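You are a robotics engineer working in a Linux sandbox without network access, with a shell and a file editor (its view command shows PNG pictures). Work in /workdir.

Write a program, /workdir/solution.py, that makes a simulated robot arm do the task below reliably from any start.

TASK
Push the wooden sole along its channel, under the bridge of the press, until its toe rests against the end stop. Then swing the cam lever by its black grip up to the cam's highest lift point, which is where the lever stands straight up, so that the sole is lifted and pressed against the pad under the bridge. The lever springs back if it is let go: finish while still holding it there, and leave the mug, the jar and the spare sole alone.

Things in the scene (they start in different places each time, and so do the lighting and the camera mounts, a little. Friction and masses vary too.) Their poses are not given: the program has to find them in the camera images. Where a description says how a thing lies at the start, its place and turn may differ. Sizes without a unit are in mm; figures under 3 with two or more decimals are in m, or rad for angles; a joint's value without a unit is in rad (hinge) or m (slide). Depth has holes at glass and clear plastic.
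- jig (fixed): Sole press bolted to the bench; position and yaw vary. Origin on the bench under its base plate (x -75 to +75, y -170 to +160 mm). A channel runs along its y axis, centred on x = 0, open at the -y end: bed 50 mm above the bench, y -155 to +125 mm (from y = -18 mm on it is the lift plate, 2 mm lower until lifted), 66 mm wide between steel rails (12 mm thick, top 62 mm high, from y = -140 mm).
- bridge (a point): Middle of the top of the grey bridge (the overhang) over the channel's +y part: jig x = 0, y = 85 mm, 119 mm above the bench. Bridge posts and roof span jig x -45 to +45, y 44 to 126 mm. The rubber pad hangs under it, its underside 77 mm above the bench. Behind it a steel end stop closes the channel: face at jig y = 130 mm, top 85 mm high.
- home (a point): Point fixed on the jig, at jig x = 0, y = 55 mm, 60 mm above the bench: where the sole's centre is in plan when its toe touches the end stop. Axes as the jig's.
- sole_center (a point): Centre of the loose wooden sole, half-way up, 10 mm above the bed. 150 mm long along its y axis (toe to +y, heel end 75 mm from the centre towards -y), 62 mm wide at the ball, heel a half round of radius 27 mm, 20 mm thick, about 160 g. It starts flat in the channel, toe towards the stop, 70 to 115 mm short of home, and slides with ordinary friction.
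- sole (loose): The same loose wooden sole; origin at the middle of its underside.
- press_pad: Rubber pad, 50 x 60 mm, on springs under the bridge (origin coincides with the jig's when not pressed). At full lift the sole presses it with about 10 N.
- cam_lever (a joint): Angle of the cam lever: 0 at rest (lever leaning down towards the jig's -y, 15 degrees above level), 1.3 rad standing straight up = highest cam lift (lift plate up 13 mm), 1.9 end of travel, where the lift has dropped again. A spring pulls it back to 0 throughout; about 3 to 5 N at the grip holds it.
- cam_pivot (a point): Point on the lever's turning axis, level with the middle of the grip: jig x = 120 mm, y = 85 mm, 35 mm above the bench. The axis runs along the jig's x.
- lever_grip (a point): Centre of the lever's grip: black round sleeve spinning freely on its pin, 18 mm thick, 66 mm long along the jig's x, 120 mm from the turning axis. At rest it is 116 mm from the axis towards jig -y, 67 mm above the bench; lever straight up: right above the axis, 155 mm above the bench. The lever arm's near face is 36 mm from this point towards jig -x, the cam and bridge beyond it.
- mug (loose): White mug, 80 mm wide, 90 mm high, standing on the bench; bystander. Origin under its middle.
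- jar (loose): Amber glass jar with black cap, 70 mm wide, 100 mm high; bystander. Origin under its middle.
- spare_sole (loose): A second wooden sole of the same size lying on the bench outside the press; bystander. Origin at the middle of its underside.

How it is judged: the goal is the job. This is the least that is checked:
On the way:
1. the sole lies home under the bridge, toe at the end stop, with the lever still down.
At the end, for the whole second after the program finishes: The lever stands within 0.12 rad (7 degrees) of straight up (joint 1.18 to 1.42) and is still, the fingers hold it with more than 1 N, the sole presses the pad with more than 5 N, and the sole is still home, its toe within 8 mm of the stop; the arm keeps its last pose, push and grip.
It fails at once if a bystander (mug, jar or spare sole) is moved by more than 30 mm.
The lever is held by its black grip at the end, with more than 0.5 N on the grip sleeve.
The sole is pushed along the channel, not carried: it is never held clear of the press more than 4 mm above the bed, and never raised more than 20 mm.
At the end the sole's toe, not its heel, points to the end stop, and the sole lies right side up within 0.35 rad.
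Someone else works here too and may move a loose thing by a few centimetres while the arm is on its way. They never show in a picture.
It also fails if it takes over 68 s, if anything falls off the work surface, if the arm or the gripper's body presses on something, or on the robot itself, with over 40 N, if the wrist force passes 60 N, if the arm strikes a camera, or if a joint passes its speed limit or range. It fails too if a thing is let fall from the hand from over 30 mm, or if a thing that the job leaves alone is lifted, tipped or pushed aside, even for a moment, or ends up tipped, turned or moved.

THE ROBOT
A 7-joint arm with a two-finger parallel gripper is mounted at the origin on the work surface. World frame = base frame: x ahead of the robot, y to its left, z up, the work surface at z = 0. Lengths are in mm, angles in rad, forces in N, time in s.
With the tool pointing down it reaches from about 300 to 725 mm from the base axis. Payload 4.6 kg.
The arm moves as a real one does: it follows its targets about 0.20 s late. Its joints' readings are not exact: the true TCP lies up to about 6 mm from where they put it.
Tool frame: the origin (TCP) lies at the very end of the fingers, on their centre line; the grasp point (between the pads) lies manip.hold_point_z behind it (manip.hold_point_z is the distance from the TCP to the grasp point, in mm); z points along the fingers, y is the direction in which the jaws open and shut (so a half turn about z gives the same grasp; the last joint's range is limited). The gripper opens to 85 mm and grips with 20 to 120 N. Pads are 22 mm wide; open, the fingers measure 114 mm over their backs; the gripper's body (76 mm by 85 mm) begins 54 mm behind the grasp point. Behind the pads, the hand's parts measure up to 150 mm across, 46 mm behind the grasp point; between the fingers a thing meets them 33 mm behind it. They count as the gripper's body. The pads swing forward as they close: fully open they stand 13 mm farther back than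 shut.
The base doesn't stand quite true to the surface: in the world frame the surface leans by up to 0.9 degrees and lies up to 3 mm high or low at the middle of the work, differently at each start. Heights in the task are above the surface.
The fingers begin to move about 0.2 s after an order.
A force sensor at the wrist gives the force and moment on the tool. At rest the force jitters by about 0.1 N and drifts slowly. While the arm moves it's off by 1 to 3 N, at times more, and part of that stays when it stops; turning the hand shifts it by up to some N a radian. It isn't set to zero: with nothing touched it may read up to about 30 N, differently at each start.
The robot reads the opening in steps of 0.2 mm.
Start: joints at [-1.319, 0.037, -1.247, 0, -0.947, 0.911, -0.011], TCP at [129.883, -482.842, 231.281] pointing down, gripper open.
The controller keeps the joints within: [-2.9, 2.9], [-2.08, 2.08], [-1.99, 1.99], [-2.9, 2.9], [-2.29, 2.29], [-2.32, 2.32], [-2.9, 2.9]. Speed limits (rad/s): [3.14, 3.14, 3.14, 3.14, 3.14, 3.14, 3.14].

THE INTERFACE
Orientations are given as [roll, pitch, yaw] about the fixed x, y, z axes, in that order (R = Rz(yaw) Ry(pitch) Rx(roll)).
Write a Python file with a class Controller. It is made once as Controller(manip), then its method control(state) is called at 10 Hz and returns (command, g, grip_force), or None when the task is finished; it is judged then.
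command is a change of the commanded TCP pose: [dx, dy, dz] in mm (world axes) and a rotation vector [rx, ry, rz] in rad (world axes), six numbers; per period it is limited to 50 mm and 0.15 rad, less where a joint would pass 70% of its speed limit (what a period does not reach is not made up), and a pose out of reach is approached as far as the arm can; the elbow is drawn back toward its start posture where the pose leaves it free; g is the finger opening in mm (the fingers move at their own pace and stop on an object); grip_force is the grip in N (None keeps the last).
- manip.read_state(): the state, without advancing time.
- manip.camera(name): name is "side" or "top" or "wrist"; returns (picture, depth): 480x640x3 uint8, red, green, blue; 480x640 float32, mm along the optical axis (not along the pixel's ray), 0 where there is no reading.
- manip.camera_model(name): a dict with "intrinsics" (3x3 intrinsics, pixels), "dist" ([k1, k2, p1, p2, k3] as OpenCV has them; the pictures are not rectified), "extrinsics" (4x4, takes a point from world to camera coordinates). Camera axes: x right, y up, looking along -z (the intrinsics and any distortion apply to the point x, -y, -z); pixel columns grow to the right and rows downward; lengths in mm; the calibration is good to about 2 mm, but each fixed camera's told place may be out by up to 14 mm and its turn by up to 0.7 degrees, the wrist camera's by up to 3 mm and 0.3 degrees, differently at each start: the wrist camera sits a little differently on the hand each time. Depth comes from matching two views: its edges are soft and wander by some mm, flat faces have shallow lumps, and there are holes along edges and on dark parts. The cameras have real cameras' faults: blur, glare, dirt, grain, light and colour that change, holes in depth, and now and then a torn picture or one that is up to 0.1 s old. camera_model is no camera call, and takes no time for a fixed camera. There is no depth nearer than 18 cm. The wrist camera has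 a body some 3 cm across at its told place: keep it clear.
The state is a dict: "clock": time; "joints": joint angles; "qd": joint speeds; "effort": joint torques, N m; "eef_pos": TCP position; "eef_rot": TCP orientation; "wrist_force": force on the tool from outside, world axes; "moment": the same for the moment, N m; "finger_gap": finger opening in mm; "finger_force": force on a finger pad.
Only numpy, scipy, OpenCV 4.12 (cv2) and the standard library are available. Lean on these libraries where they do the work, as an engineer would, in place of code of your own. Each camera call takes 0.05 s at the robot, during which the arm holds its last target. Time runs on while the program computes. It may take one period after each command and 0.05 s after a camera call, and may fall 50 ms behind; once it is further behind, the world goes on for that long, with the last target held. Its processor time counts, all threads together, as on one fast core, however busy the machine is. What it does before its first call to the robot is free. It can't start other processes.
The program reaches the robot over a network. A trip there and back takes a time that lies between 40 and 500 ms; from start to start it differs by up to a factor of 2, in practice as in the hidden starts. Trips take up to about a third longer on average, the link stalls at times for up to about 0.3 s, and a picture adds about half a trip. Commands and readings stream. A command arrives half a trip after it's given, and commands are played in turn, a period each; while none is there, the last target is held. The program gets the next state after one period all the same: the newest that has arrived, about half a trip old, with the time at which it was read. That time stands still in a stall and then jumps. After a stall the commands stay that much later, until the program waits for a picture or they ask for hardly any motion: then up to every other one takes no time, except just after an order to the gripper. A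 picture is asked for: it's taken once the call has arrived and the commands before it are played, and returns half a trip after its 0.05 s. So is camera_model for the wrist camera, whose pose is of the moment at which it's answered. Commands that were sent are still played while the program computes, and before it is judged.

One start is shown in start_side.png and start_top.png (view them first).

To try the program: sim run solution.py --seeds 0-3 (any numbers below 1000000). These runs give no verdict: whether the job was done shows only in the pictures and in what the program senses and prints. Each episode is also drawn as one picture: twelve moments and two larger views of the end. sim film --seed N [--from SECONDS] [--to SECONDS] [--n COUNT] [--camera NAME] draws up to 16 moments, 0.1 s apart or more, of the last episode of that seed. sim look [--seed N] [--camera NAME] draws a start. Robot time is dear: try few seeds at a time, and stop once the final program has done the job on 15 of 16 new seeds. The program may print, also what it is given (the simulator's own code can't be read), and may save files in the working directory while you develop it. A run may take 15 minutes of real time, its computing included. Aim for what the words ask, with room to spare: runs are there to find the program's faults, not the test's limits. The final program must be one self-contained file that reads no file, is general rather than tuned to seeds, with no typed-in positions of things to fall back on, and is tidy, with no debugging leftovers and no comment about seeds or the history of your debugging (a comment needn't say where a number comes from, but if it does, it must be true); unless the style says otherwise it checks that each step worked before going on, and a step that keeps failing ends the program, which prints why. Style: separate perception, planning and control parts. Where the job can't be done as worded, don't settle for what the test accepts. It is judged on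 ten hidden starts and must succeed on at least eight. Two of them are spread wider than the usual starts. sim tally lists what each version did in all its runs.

View /workdir/start_side.png

View /workdir/start_top.png

```bash
cd /workdir; ls -la; sim --help; sim run --help; sim look --help; sim film --help; nproc; python3 -V
```

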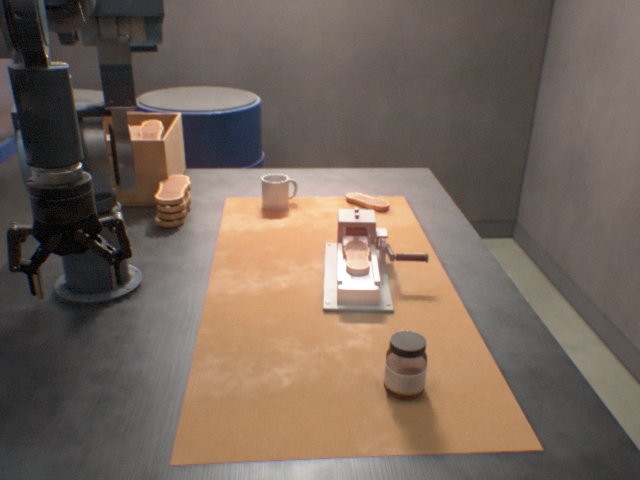

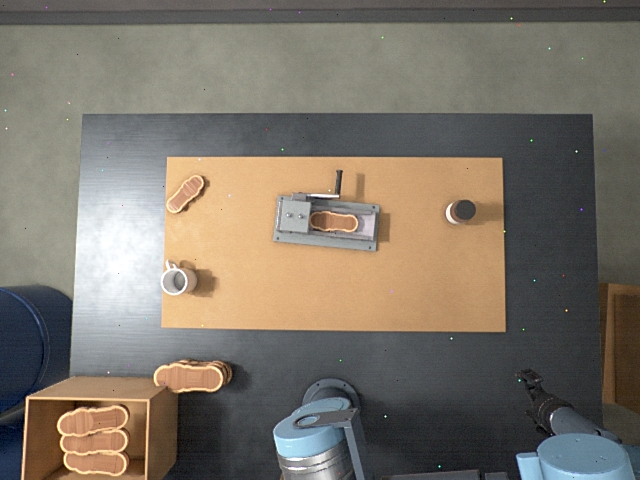

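```text
total 852
drwxr-xr-x  3 agent agent   4096 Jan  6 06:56 .
drwxr-xr-x 23 root  root    4096 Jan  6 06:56 ..
drwxr-xr-x  2 agent agent   4096 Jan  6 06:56 pics
-rw-r--r--  1 agent agent 418910 Jan  1  1970 start_side.png
-rw-r--r--  1 agent agent 437019 Jan  1  1970 start_top.png
usage: sim [-h] {run,look,film,tally} ...

positional arguments:
  {run,look,film,tally}

options:
  -h, --help            show this help message and exit
usage: sim run [-h] [--seeds SEEDS] [--film] program

positional arguments:
  program

options:
  -h, --help     show this help message and exit
  --seeds SEEDS
  --film
usage: sim look [-h] [--seed SEED] [--camera CAMERA]

options:
  -h, --help       show this help message and exit
  --seed SEED
  --camera CAMERA
usage: sim film [-h] [--seed SEED] [--from START] [--to STOP] [--n N]
                [--camera CAMERA]

options:
  -h, --help       show this help message and exit
  --seed SEED
  --from START
  --to STOP
  --n N
  --camera CAMERA
4
Python 3.13.15
```

```bash
cd /workdir; for s in 1 2 3 4 5 6 7 8; do sim look --seed $s --camera top; done; sim look --seed 1 --camera wrist; ls -R pics; sim tally
```

```text
picture: /workdir/pics/look_1.png
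picture: /workdir/pics/look_2.png
picture: /workdir/pics/look_3.png
picture: /workdir/pics/look_4.png
picture: /workdir/pics/look_5.png
picture: /workdir/pics/look_6.png
picture: /workdir/pics/look_7.png
picture: /workdir/pics/look_8.png
picture: /workdir/pics/look_9.png
pics:
look_1.png
look_2.png
look_3.png
look_4.png
look_5.png
look_6.png
look_7.png
look_8.png
look_9.png
no runs yet
```

```bash
cd /workdir; python3 -c "
import cv2,numpy as np
I=[cv2.imread(f'pics/look_{i}.png') for i in range(1,10)]
print([i.shape for i in I])
cv2.imwrite('m.png',np.vstack([np.hstack(I[i:i+3]) for i in (0,3,6)]))"
```

View /workdir/m.png

```text
[(480, 640, 3), (480, 640, 3), (480, 640, 3), (480, 640, 3), (480, 640, 3), (480, 640, 3), (480, 640, 3), (480, 640, 3), (480, 640, 3)]
```

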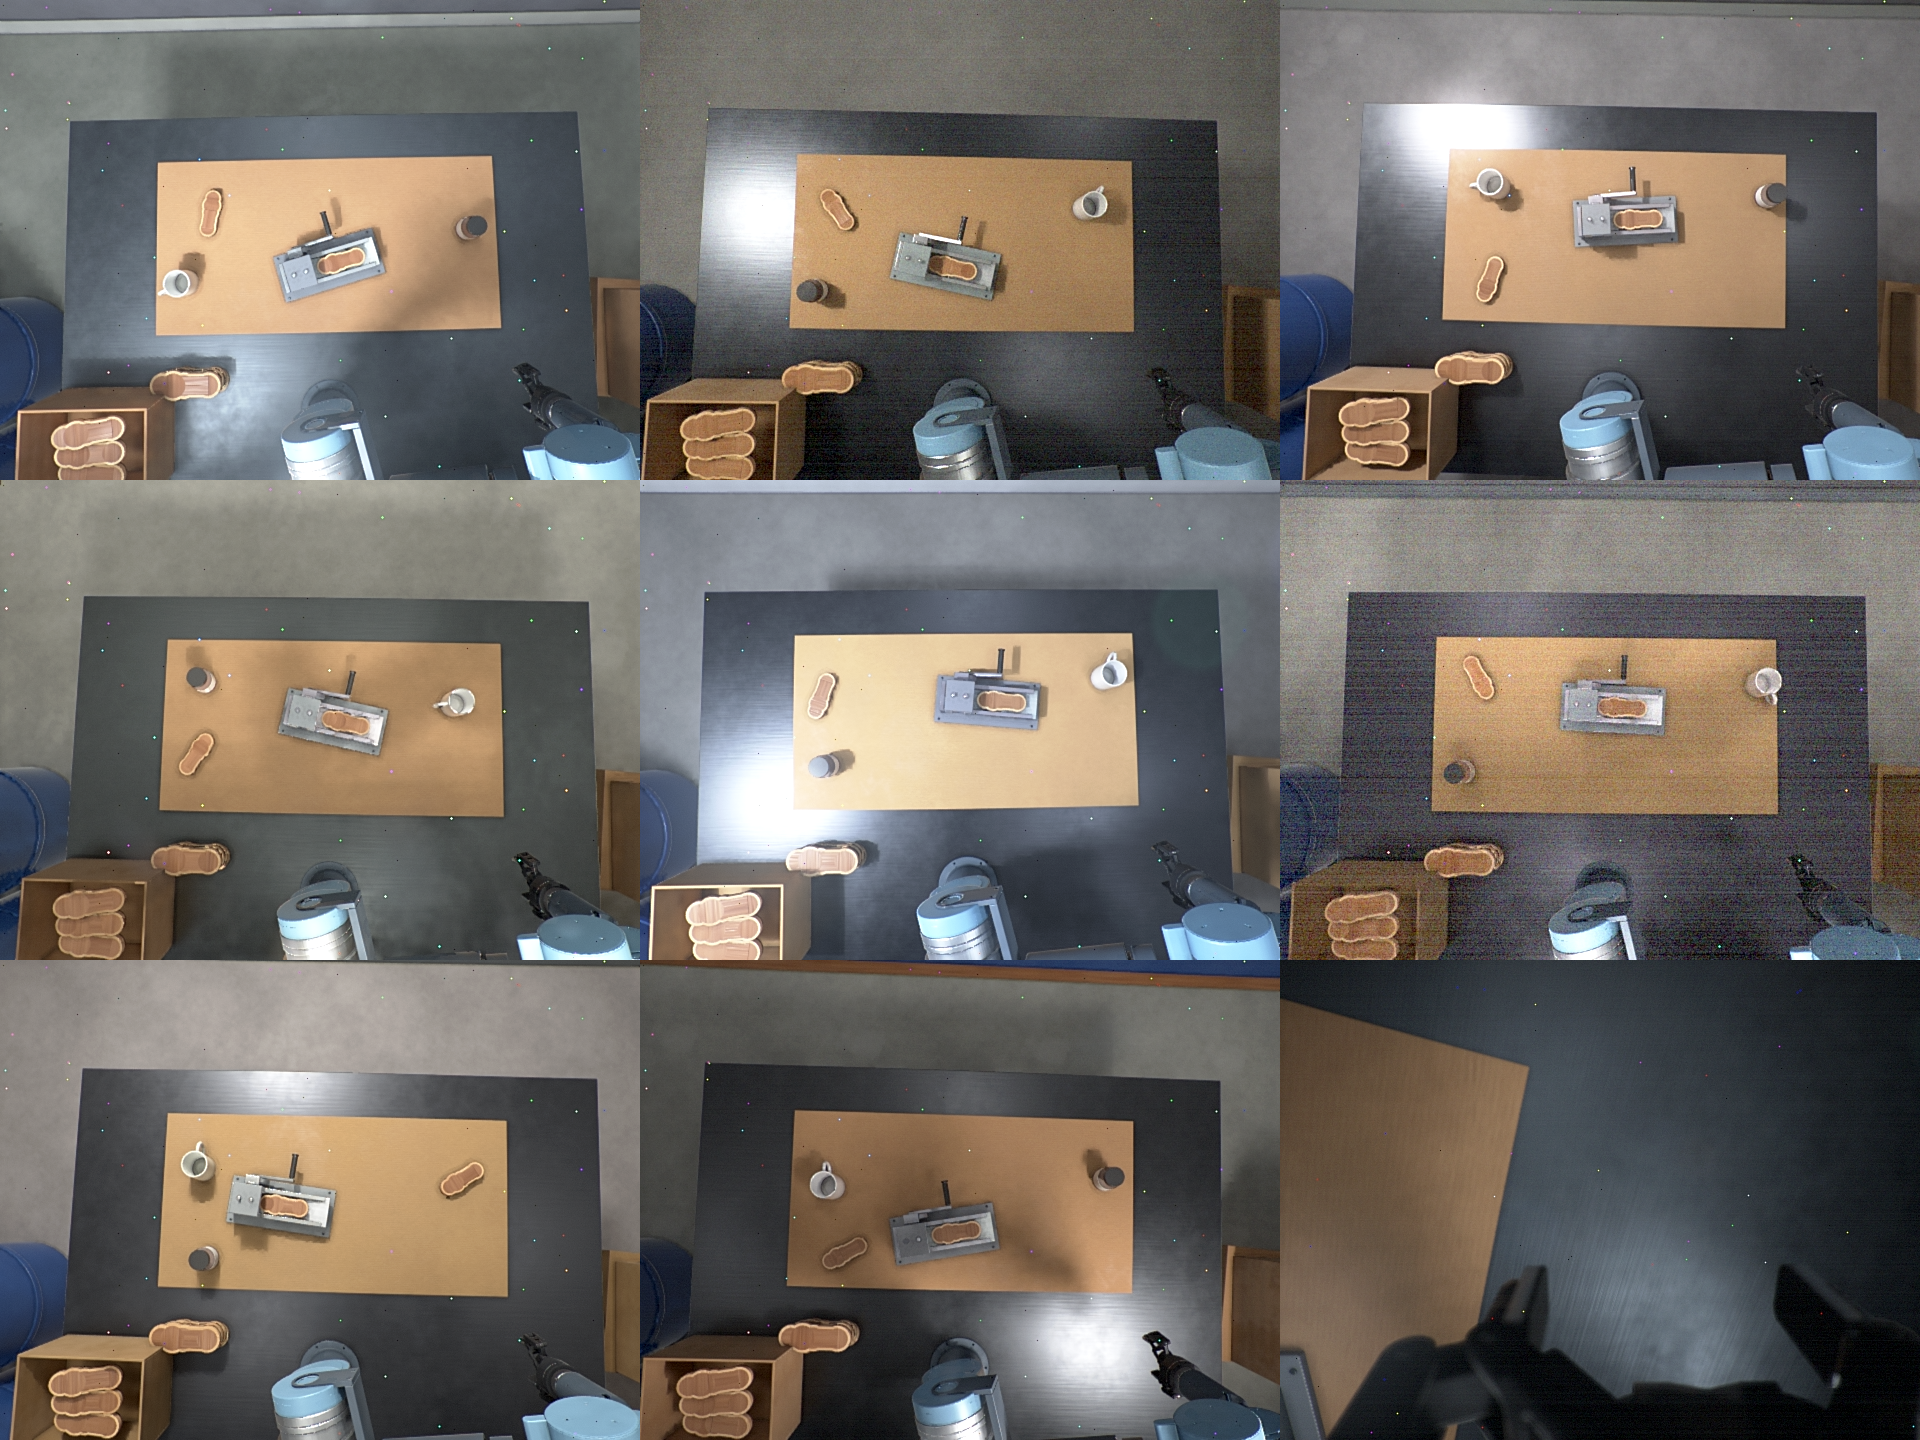

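```bash
cd /workdir; mkdir -p data; cat > probe0.py <<'E'
import numpy as np, pickle, time, os
class Controller:
    def __init__(s, m):
        s.m=m
    def control(s, st):
        m=s.m
        print(st, m.hold_point_z, [a for a in dir(m) if not a.startswith('_')])
        d={'st':st}
        for n in ('top','side','wrist'):
            d[n]=(m.camera(n), m.camera_model(n)); print(n, d[n][1], m.read_state()['clock'])
        k=len(os.listdir('/workdir/data'))
        pickle.dump(d,open(f'/workdir/data/p0_{k}.pkl','wb'))
        return None
E
sim run probe0.py --seeds 1-2; ls data
```

```text
seed 1: ran (2.18 s)
  peaks (forces smoothed over 0.04 s; joint_speed as a share of its limit): {'wrist_N': 0.03, 'joint_speed': 0.0}
  printed:
    {'clock': 0.0, 'joints': array([-1.31930221e+00,  3.71357412e-02, -1.24703633e+00,  4.57487614e-05,
           -9.47187836e-01,  9.10706404e-01, -1.13061510e-02]), 'qd': array([-0.00299704, -0.00092991,  0.0047698 ,  0.00305162,  0.00300111,
            0.00337449,  0.00158694]), 'effort': array([ 6.45332056e-01, -5.50966066e+01,  5.26505475e+01, -2.75969420e+00,
            5.43576553e+00,  5.04216552e-04,  6.28841390e-02]), 'eef_pos': array([ 129.8669032 , -482.69860239,  231.12520286]), 'eef_rot': array([-3.14154343e+00,  4.73137296e-04, -1.30801700e+00]), 'wrist_force': array([  2.37636641, -14.46445676,  -6.6499475 ]), 'moment': array([ 0.04216953, -0.02320596,  0.04908212]), 'finger_force': 0.0, 'finger_gap': 85.412} 18.700000000000003 ['Unreachable', 'camera', 'camera_model', 'hold_point_z', 'read_state']
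    top {'intrinsics': array([[392.41,   0.  , 322.59],
           [  0.  , 391.91, 239.52],
           [  0.  ,   0.  ,   1.  ]]), 'dist': array([-5.412e-02,  6.110e-02, -9.800e-04, -9.000e-05, -2.060e-02]), 'extrinsics': array([[-2.02809213e-02, -9.99780748e-01, -5.20957500e-03,
             4.09405038e+01],
           [ 9.97940165e-01, -2.05602273e-02,  6.07676236e-02,
            -5.19580240e+02],
           [-6.08614103e-02, -3.96642074e-03,  9.98138345e-01,
            -1.22305112e+03],
           [ 0.00000000e+00,  0.00000000e+00,  0.00000000e+00,
             1.00000000e+00]])} 0.175
    side {'intrinsics': array([[601.4,   0. , 327.4],
           [  0. , 601.4, 242.9],
           [  0. ,   0. ,   1. ]]), 'dist': array([0.0317, 0.    , 0.    , 0.    , 0.    ]), 'extrinsics': array([[ 9.92644900e-01, -1.14171153e-01, -4.02622607e-02,
            -5.20158622e+02],
           [ 8.47934308e-02,  4.18311552e-01,  9.04337061e-01,
            -1.31225151e+02],
           [-8.64070361e-02, -9.01099547e-01,  4.24915792e-01,
            -1.34041077e+03],
           [ 0.00000000e+00,  0.00000000e+00,  0.00000000e+00,
             1.00000000e+00]])} 0.375
    wrist {'intrinsics': array([[389.89,   0.  , 322.25],
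           [  0.  , 389.47, 238.93],
           [  0.  ,   0.  ,   1.  ]]), 'dist': array([-5.504e-02,  6.295e-02, -9.800e-04,  9.000e-05, -2.065e-02]), 'extrinsics': array([[-9.65398533e-01, -2.60778954e-01,  9.79426421e-05,
             2.45131360e+01],
           [ 2.50447694e-01, -9.27256952e-01, -2.78335223e-01,
            -4.43382992e+02],
           [ 7.26747862e-02, -2.68679887e-01,  9.60483989e-01,
            -5.17329127e+02],
           [ 0.00000000e+00,  0.00000000e+00,  0.00000000e+00,
             1.00000000e+00]])} 0.8
seed 2: ran (2.36 s)
  peaks (forces smoothed over 0.04 s; joint_speed as a share of its limit): {'wrist_N': 0.03, 'joint_speed': 0.0}
  printed:
    {'clock': 0.0, 'joints': array([-1.31927457e+00,  3.71375049e-02, -1.24702548e+00,  6.23962247e-05,
           -9.47205557e-01,  9.10719589e-01, -1.12962272e-02]), 'qd': array([ 0.00219448,  0.00041631,  0.00332434, -0.00300012,  0.00156076,
            0.00112824,  0.00061734]), 'effort': array([-3.84572806e-01, -5.46894190e+01,  5.25047160e+01, -3.01948661e+00,
            7.29121235e+00, -4.49254977e-02, -1.11396159e-02]), 'eef_pos': array([ 129.88545156, -482.68412005,  231.12757832]), 'eef_rot': array([-3.14152723e+00,  4.94767593e-04, -1.30799457e+00]), 'wrist_force': array([ -0.58457136,  -5.68866315, -22.09318729]), 'moment': array([ 0.09976718, -0.33480267,  0.08225667]), 'finger_force': 0.0, 'finger_gap': 85.412} 18.700000000000003 ['Unreachable', 'camera', 'camera_model', 'hold_point_z', 'read_state']
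    top {'intrinsics': array([[392.41,   0.  , 322.59],
           [  0.  , 391.91, 239.52],
           [  0.  ,   0.  ,   1.  ]]), 'dist': array([-5.412e-02,  6.110e-02, -9.800e-04, -9.000e-05, -2.060e-02]), 'extrinsics': array([[ 1.08287235e-02, -9.99852253e-01,  1.33495986e-02,
             2.10361385e+00],
           [ 9.97136090e-01,  1.17967017e-02,  7.47024525e-02,
            -5.37928049e+02],
           [-7.48488966e-02,  1.25024343e-02,  9.97116509e-01,
            -1.23021349e+03],
           [ 0.00000000e+00,  0.00000000e+00,  0.00000000e+00,
             1.00000000e+00]])} 0.2583
    side {'intrinsics': array([[601.4,   0. , 327.4],
           [  0. , 601.4, 242.9],
           [  0. ,   0. ,   1. ]]), 'dist': array([0.0317, 0.    , 0.    , 0.    , 0.    ]), 'extrinsics': array([[ 9.93784955e-01, -1.10045000e-01,  1.67797713e-02,
            -5.43041118e+02],
           [ 3.17573090e-02,  4.24748976e-01,  9.04753989e-01,
            -1.08615239e+02],
           [-1.06690843e-01, -8.98598022e-01,  4.25603876e-01,
            -1.33357810e+03],
           [ 0.00000000e+00,  0.00000000e+00,  0.00000000e+00,
             1.00000000e+00]])} 0.525
    wrist {'intrinsics': array([[389.89,   0.  , 322.25],
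           [  0.  , 389.47, 238.93],
           [  0.  ,   0.  ,   1.  ]]), 'dist': array([-5.504e-02,  6.295e-02, -9.800e-04,  9.000e-05, -2.065e-02]), 'extrinsics': array([[-9.65396453e-01, -2.60786655e-01,  9.69920956e-05,
             2.45125361e+01],
           [ 2.50466972e-01, -9.27297862e-01, -2.78181545e-01,
            -4.43500513e+02],
           [ 7.26359751e-02, -2.68531183e-01,  9.60528510e-01,
            -5.17302953e+02],
           [ 0.00000000e+00,  0.00000000e+00,  0.00000000e+00,
             1.00000000e+00]])} 0.9833
2 run
p0_0.pkl
p0_1.pkl
```

```bash
cd /workdir; cat > v.py <<'E'
import pickle,numpy as np,cv2
from scipy.spatial.transform import Rotation as Ro
np.set_printoptions(precision=3,suppress=True)
def cloud(depth,mod):
    v,u=np.mgrid[:480,:640]
    n=cv2.undistortPoints(np.stack([u,v],-1).reshape(-1,1,2).astype(np.float32),mod['intrinsics'],mod['dist']).reshape(480,640,2)
    P=np.stack([n[...,0]*depth,-n[...,1]*depth,-depth],-1)
    T=np.linalg.inv(mod['extrinsics'])
    return P@T[:3,:3].T+T[:3,3]
def hm(P,d,lo=-10,hi=130):
    c=cv2.applyColorMap(np.clip((P[...,2]-lo)/(hi-lo)*255,0,255).astype(np.uint8),cv2.COLORMAP_TURBO);c[d==0]=0;return c
if __name__=='__main__':
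  rows=[]
  for k in (0,1):
    d=pickle.load(open(f'data/p0_{k}.pkl','rb'))
    r=[]
    for n in('top','side','wrist'):
        (im,de),mod=d[n];r.append(hm(cloud(de,mod),de))
    rows.append(np.hstack(r))
    st=d['st'];T=np.eye(4);T[:3,:3]=Ro.from_euler('xyz',st['eef_rot']).as_matrix();T[:3,3]=st['eef_pos']
    print(np.linalg.inv(T)@np.linalg.inv(mod['extrinsics']))
  cv2.imwrite('m.png',np.vstack(rows))
E
python3 v.py
```

View /workdir/m.png

```text
[[   0.001    0.961    0.278   69.896]
 [   1.      -0.001   -0.     -25.134]
 [  -0.       0.278   -0.961 -142.381]
 [   0.       0.       0.       1.   ]]
[[   0.001    0.961    0.278   69.949]
 [   1.      -0.001   -0.     -25.117]
 [  -0.       0.278   -0.961 -142.414]
 [   0.       0.       0.       1.   ]]
```

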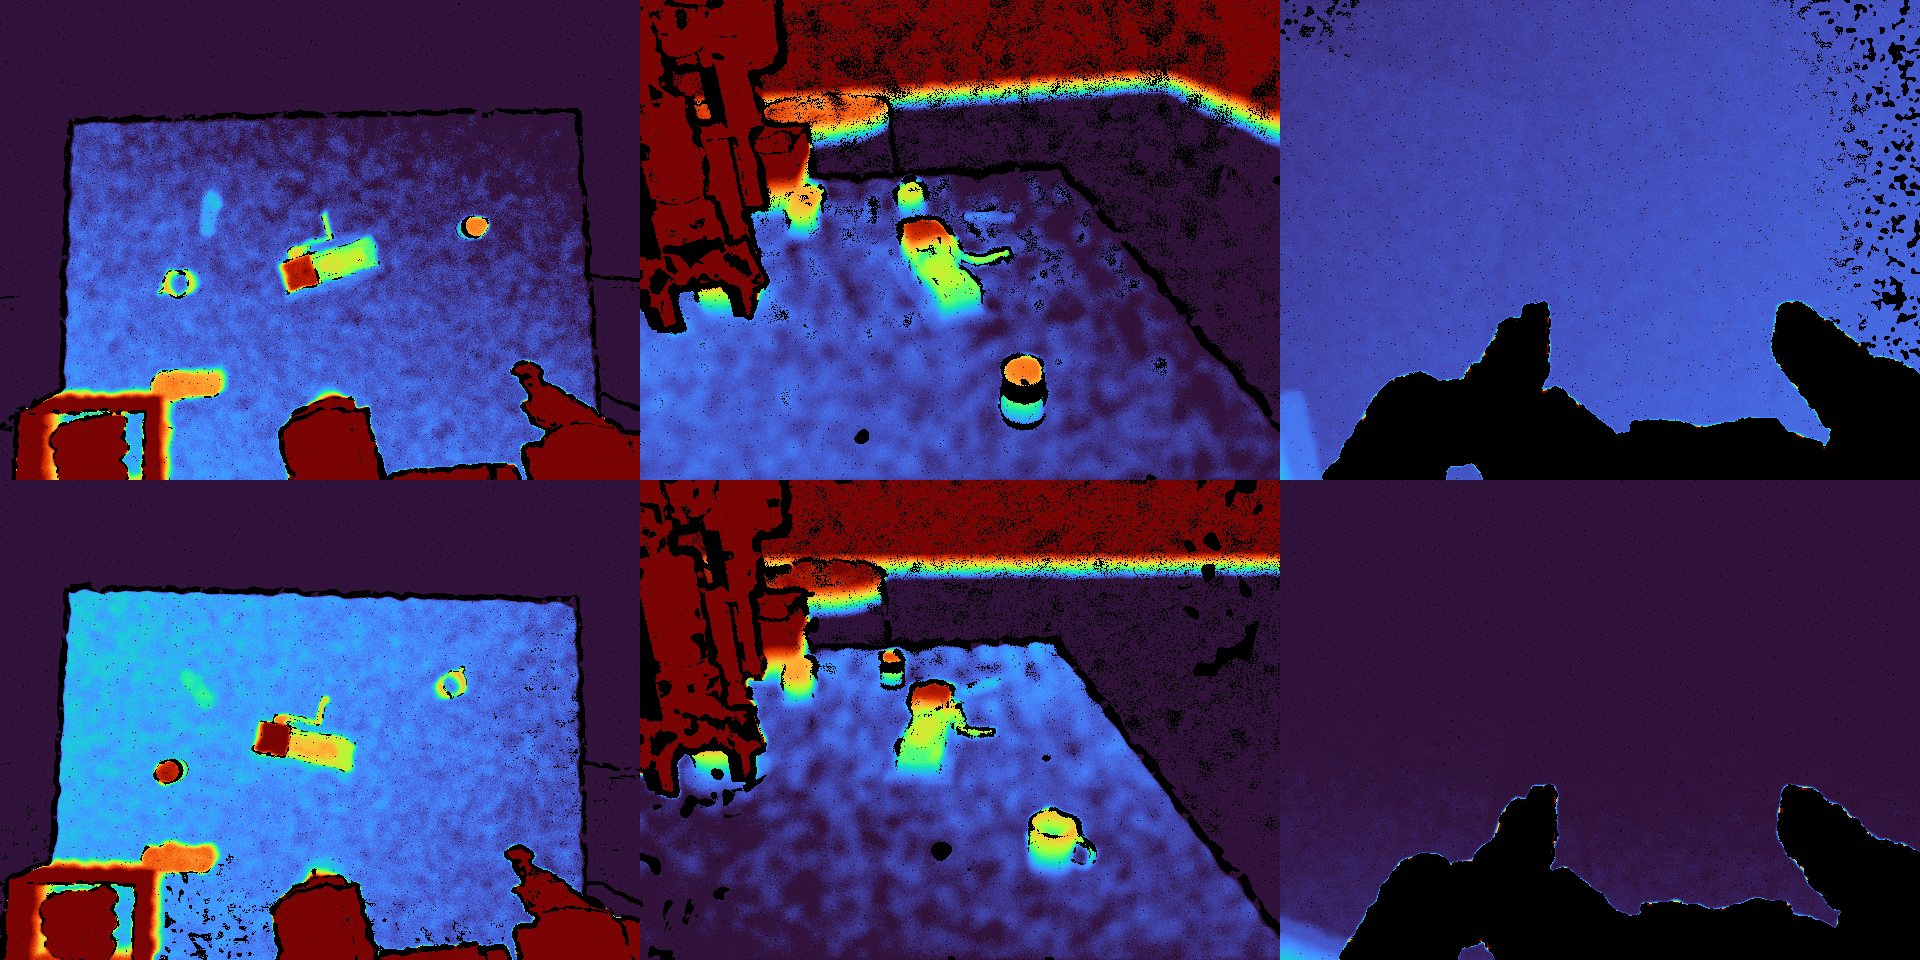

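```bash
cd /workdir; cat > per0.py <<'E'
import numpy as np, cv2
from scipy.spatial.transform import Rotation as Ro
def cloud(depth,mod,step=1):
    v,u=np.nonzero(depth[::step,::step]>0); v=v*step;u=u*step
    n=cv2.undistortPoints(np.stack([u,v],-1).reshape(-1,1,2).astype(np.float32),mod['intrinsics'],mod['dist']).reshape(-1,2)
    d=depth[v,u]
    P=np.stack([n[:,0]*d,-n[:,1]*d,-d],-1)
    T=np.linalg.inv(mod['extrinsics'])
    return P@T[:3,:3].T+T[:3,3]
def plane(P):
    A=np.c_[P[:,:2],np.ones(len(P))]; c=np.array([0,0,np.median(P[:,2])])
    for t in (25,12,7,5):
        k=abs(P[:,2]-A@c)<t; c=np.linalg.lstsq(A[k],P[k,2],rcond=None)[0]
    return c
BOX=[(-75,75,-170,160,10),(-45,45,-155,130,56),(-33,33,-120,44,65),(-45,45,44,126,119),(87,153,-40,-22,70),(74,84,-35,85,58)]
def model(x,y):
    h=np.zeros(x.shape,np.float32)
    for a,b,c,d,z in BOX: h[(x>a)&(x<b)&(y>c)&(y<d)]=z
    return h
def coarse(depth,mod):
    P=cloud(depth,mod); C=5.; lo=np.array([130,-600]); n=(160,240)
    ij=np.floor((P[:,:2]-lo)/C).astype(int); k=(ij>=0).all(1)&(ij<n).all(1)&(abs(P[:,2]-60)<120)
    P=P[k];ij=ij[k]; c=plane(P[::7]); h=P[:,2]-P[:,:2]@c[:2]-c[2]
    idx=ij[:,0]*n[1]+ij[:,1]; S=np.bincount(idx,h,n[0]*n[1]).reshape(n);N=np.bincount(idx,None,n[0]*n[1]).reshape(n)
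    H=(cv2.GaussianBlur(S,(0,0),1)/(cv2.GaussianBlur(N*1.,(0,0),1)+1e-3)).astype(np.float32)
    r=40; H=cv2.copyMakeBorder(H,r,r,r,r,cv2.BORDER_CONSTANT,value=0); gx,gy=np.mgrid[-r:r+1,-r:r+1]*C; best=(-1,)
    for a in np.radians(np.arange(-180,180,4)):
        T=cv2.GaussianBlur(model(gx*np.cos(a)+gy*np.sin(a),-gx*np.sin(a)+gy*np.cos(a)),(0,0),1)
        _,s,_,(j,i)=cv2.minMaxLoc(cv2.matchTemplate(H,T,cv2.TM_CCORR_NORMED))
        if s>best[0]: best=(s,lo+(np.array([i,j])+.5)*C,a)
    return best,c
E
cat > probe1.py <<'E'
import pickle,os
exec(open('/workdir/per0.py').read())
def down(y): return Ro.from_euler('xyz',[np.pi,0,y])
class Controller:
    def __init__(s,m): s.m=m; s.g=s.run(); s.log=[]; s.gap=85; s.shots=[]
    def control(s,st):
        s.st=st
        c=next(s.g,None)
        if c is None:
            pickle.dump((s.log,s.shots,s.co),open(f'/workdir/data/p1_{len(os.listdir("/workdir/data"))}.pkl','wb')); return None
        s.log.append((st,s.p.copy()))
        return c,s.gap,20
    def wait(s,n):
        for i in range(n): yield np.zeros(6)
    def move(s,p,R,v=250,w=.8):
        d=p-s.p; r=(R*s.R.inv()).as_rotvec(); n=int(np.ceil(15*max(np.linalg.norm(d)/v,np.linalg.norm(r)/w,.2)))
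        t=np.linspace(0,1,n+1)
        for f in np.diff(3*t**2-2*t**3):
            s.p=s.p+f*d; yield np.r_[d,r]*f
        s.R=R
    def shot(s,n='wrist'):
        s.shots.append((n,s.m.camera(n),s.m.camera_model(n),s.m.read_state()))
    def run(s):
        s.p=s.st['eef_pos'].copy(); s.R=Ro.from_euler('xyz',s.st['eef_rot'])
        s.shot('top'); (sc,xy,a),c=s.co=coarse(s.shots[0][1][1],s.shots[0][2]); print(s.co)
        J=lambda x,y,z: np.r_[xy,0]+Ro.from_euler('z',a).apply([x,y,z])
        for p,y in [((10,-20,240),0),((50,-20,180),0),((0,-120,220),-np.pi/2)]:
            yield from s.move(J(*p),down(a+y),v=350); yield from s.wait(8); s.shot(); print(s.st['clock'],s.st['eef_pos']-s.p,s.st['joints'].round(2),s.st['wrist_force'].round(1))
        s.gap=0
        yield from s.wait(10); s.shot()
E
python3 -c "
import pickle,time
from per0 import *
for k in (0,1):
    d=pickle.load(open(f'data/p0_{k}.pkl','rb'));t=time.process_time();print(coarse(d['top'][0][1],d['top'][1]),time.process_time()-t)"
sim run probe1.py --seeds 1-3; ls data
```

```text
((0.9672286510467529, array([442.5,  17.5]), np.float64(0.2792526803190927)), array([-1.81549151e-02,  8.36409960e-03,  8.39454953e+00])) 0.539601952
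((0.9695684909820557, array([457.5,  72.5]), np.float64(-0.20943951023931956)), array([6.57926352e-03, 1.27328633e-02, 1.18311558e+01])) 0.40152846799999997
seed 1: ran (13.18 s, 0.14 s of it while the program computed)
  peaks (forces smoothed over 0.04 s; joint_speed as a share of its limit): {'wrist_N': 1.05, 'joint_speed': 0.24}
  printed:
    ((0.9672286510467529, array([442.5,  17.5]), np.float64(0.2792526803190927)), array([-1.81549151e-02,  8.36409960e-03,  8.39454953e+00]))
    4.1083 [-0.03397462 -0.23422427  0.1598505 ] [-0.01 -0.09 -1.34  0.   -1.02  0.88 -0.29] [  2.9 -12.5  -6.8]
    5.725 [ 0.02545804 -0.17879127  0.36662549] [ 0.01  0.02 -1.37  0.   -0.94  0.81 -0.27] [  2.4 -12.7  -6.5]
    9.9583 [ 0.02944037 -0.10502535  0.1518989 ] [-0.21 -0.01 -1.31 -0.   -0.97  0.87  1.08] [  2.4 -14.3  -6.4]
seed 2: ran (13.27 s, 0.12 s of it while the program computed)
  peaks (forces smoothed over 0.04 s; joint_speed as a share of its limit): {'wrist_N': 0.97, 'joint_speed': 0.3}
  printed:
    ((0.9695684909820557, array([457.5,  72.5]), np.float64(-0.20943951023931956)), array([6.57926352e-03, 1.27328633e-02, 1.18311558e+01]))
    3.8833 [-0.0749435  -0.27340829  0.15635557] [ 0.1  -0.07 -1.32 -0.   -1.    0.89  0.31] [ -0.8  -5.4 -21.8]
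    5.5583 [-0.01697183 -0.13302066  0.40548541] [ 0.07  0.04 -1.35 -0.   -0.93  0.82  0.28] [ -0.9  -5.1 -21.8]
    9.8417 [ 0.03036787 -0.12731894  0.14717978] [-0.12 -0.17 -1.44 -0.   -1.05  0.82  1.66] [ -0.7  -6.1 -22. ]
seed 3: ran (12.83 s, 0.14 s of it while the program computed)
  peaks (forces smoothed over 0.04 s; joint_speed as a share of its limit): {'wrist_N': 0.99, 'joint_speed': 0.24}
  printed:
    ((0.9641059637069702, array([572.5, -32.5]), np.float64(0.06981317007977318)), array([ 0.01228614, -0.0037946 , -1.16775997]))
    3.825 [-0.05973961 -0.28188284  0.27156064] [-0.1   0.31 -0.96  0.   -0.8   1.07 -0.17] [ 6.6 -0.3  0.1]
    5.4333 [-0.00429484 -0.18323885  0.49903751] [-0.09  0.44 -0.95  0.   -0.73  1.03 -0.16] [ 6.6 -0.1  0.4]
    9.6333 [-0.04675183 -0.13306722  0.21049587] [-0.27  0.36 -0.95 -0.   -0.78  1.05  1.24] [ 7.  -0.2  0.3]
seed 1 drawn, picture: /workdir/pics/film_5_1.png
seed 2 drawn, picture: /workdir/pics/film_5_2.png
seed 3 drawn, picture: /workdir/pics/film_5_3.png
3 run
p0_0.pkl
p0_1.pkl
p1_2.pkl
p1_3.pkl
p1_4.pkl
```

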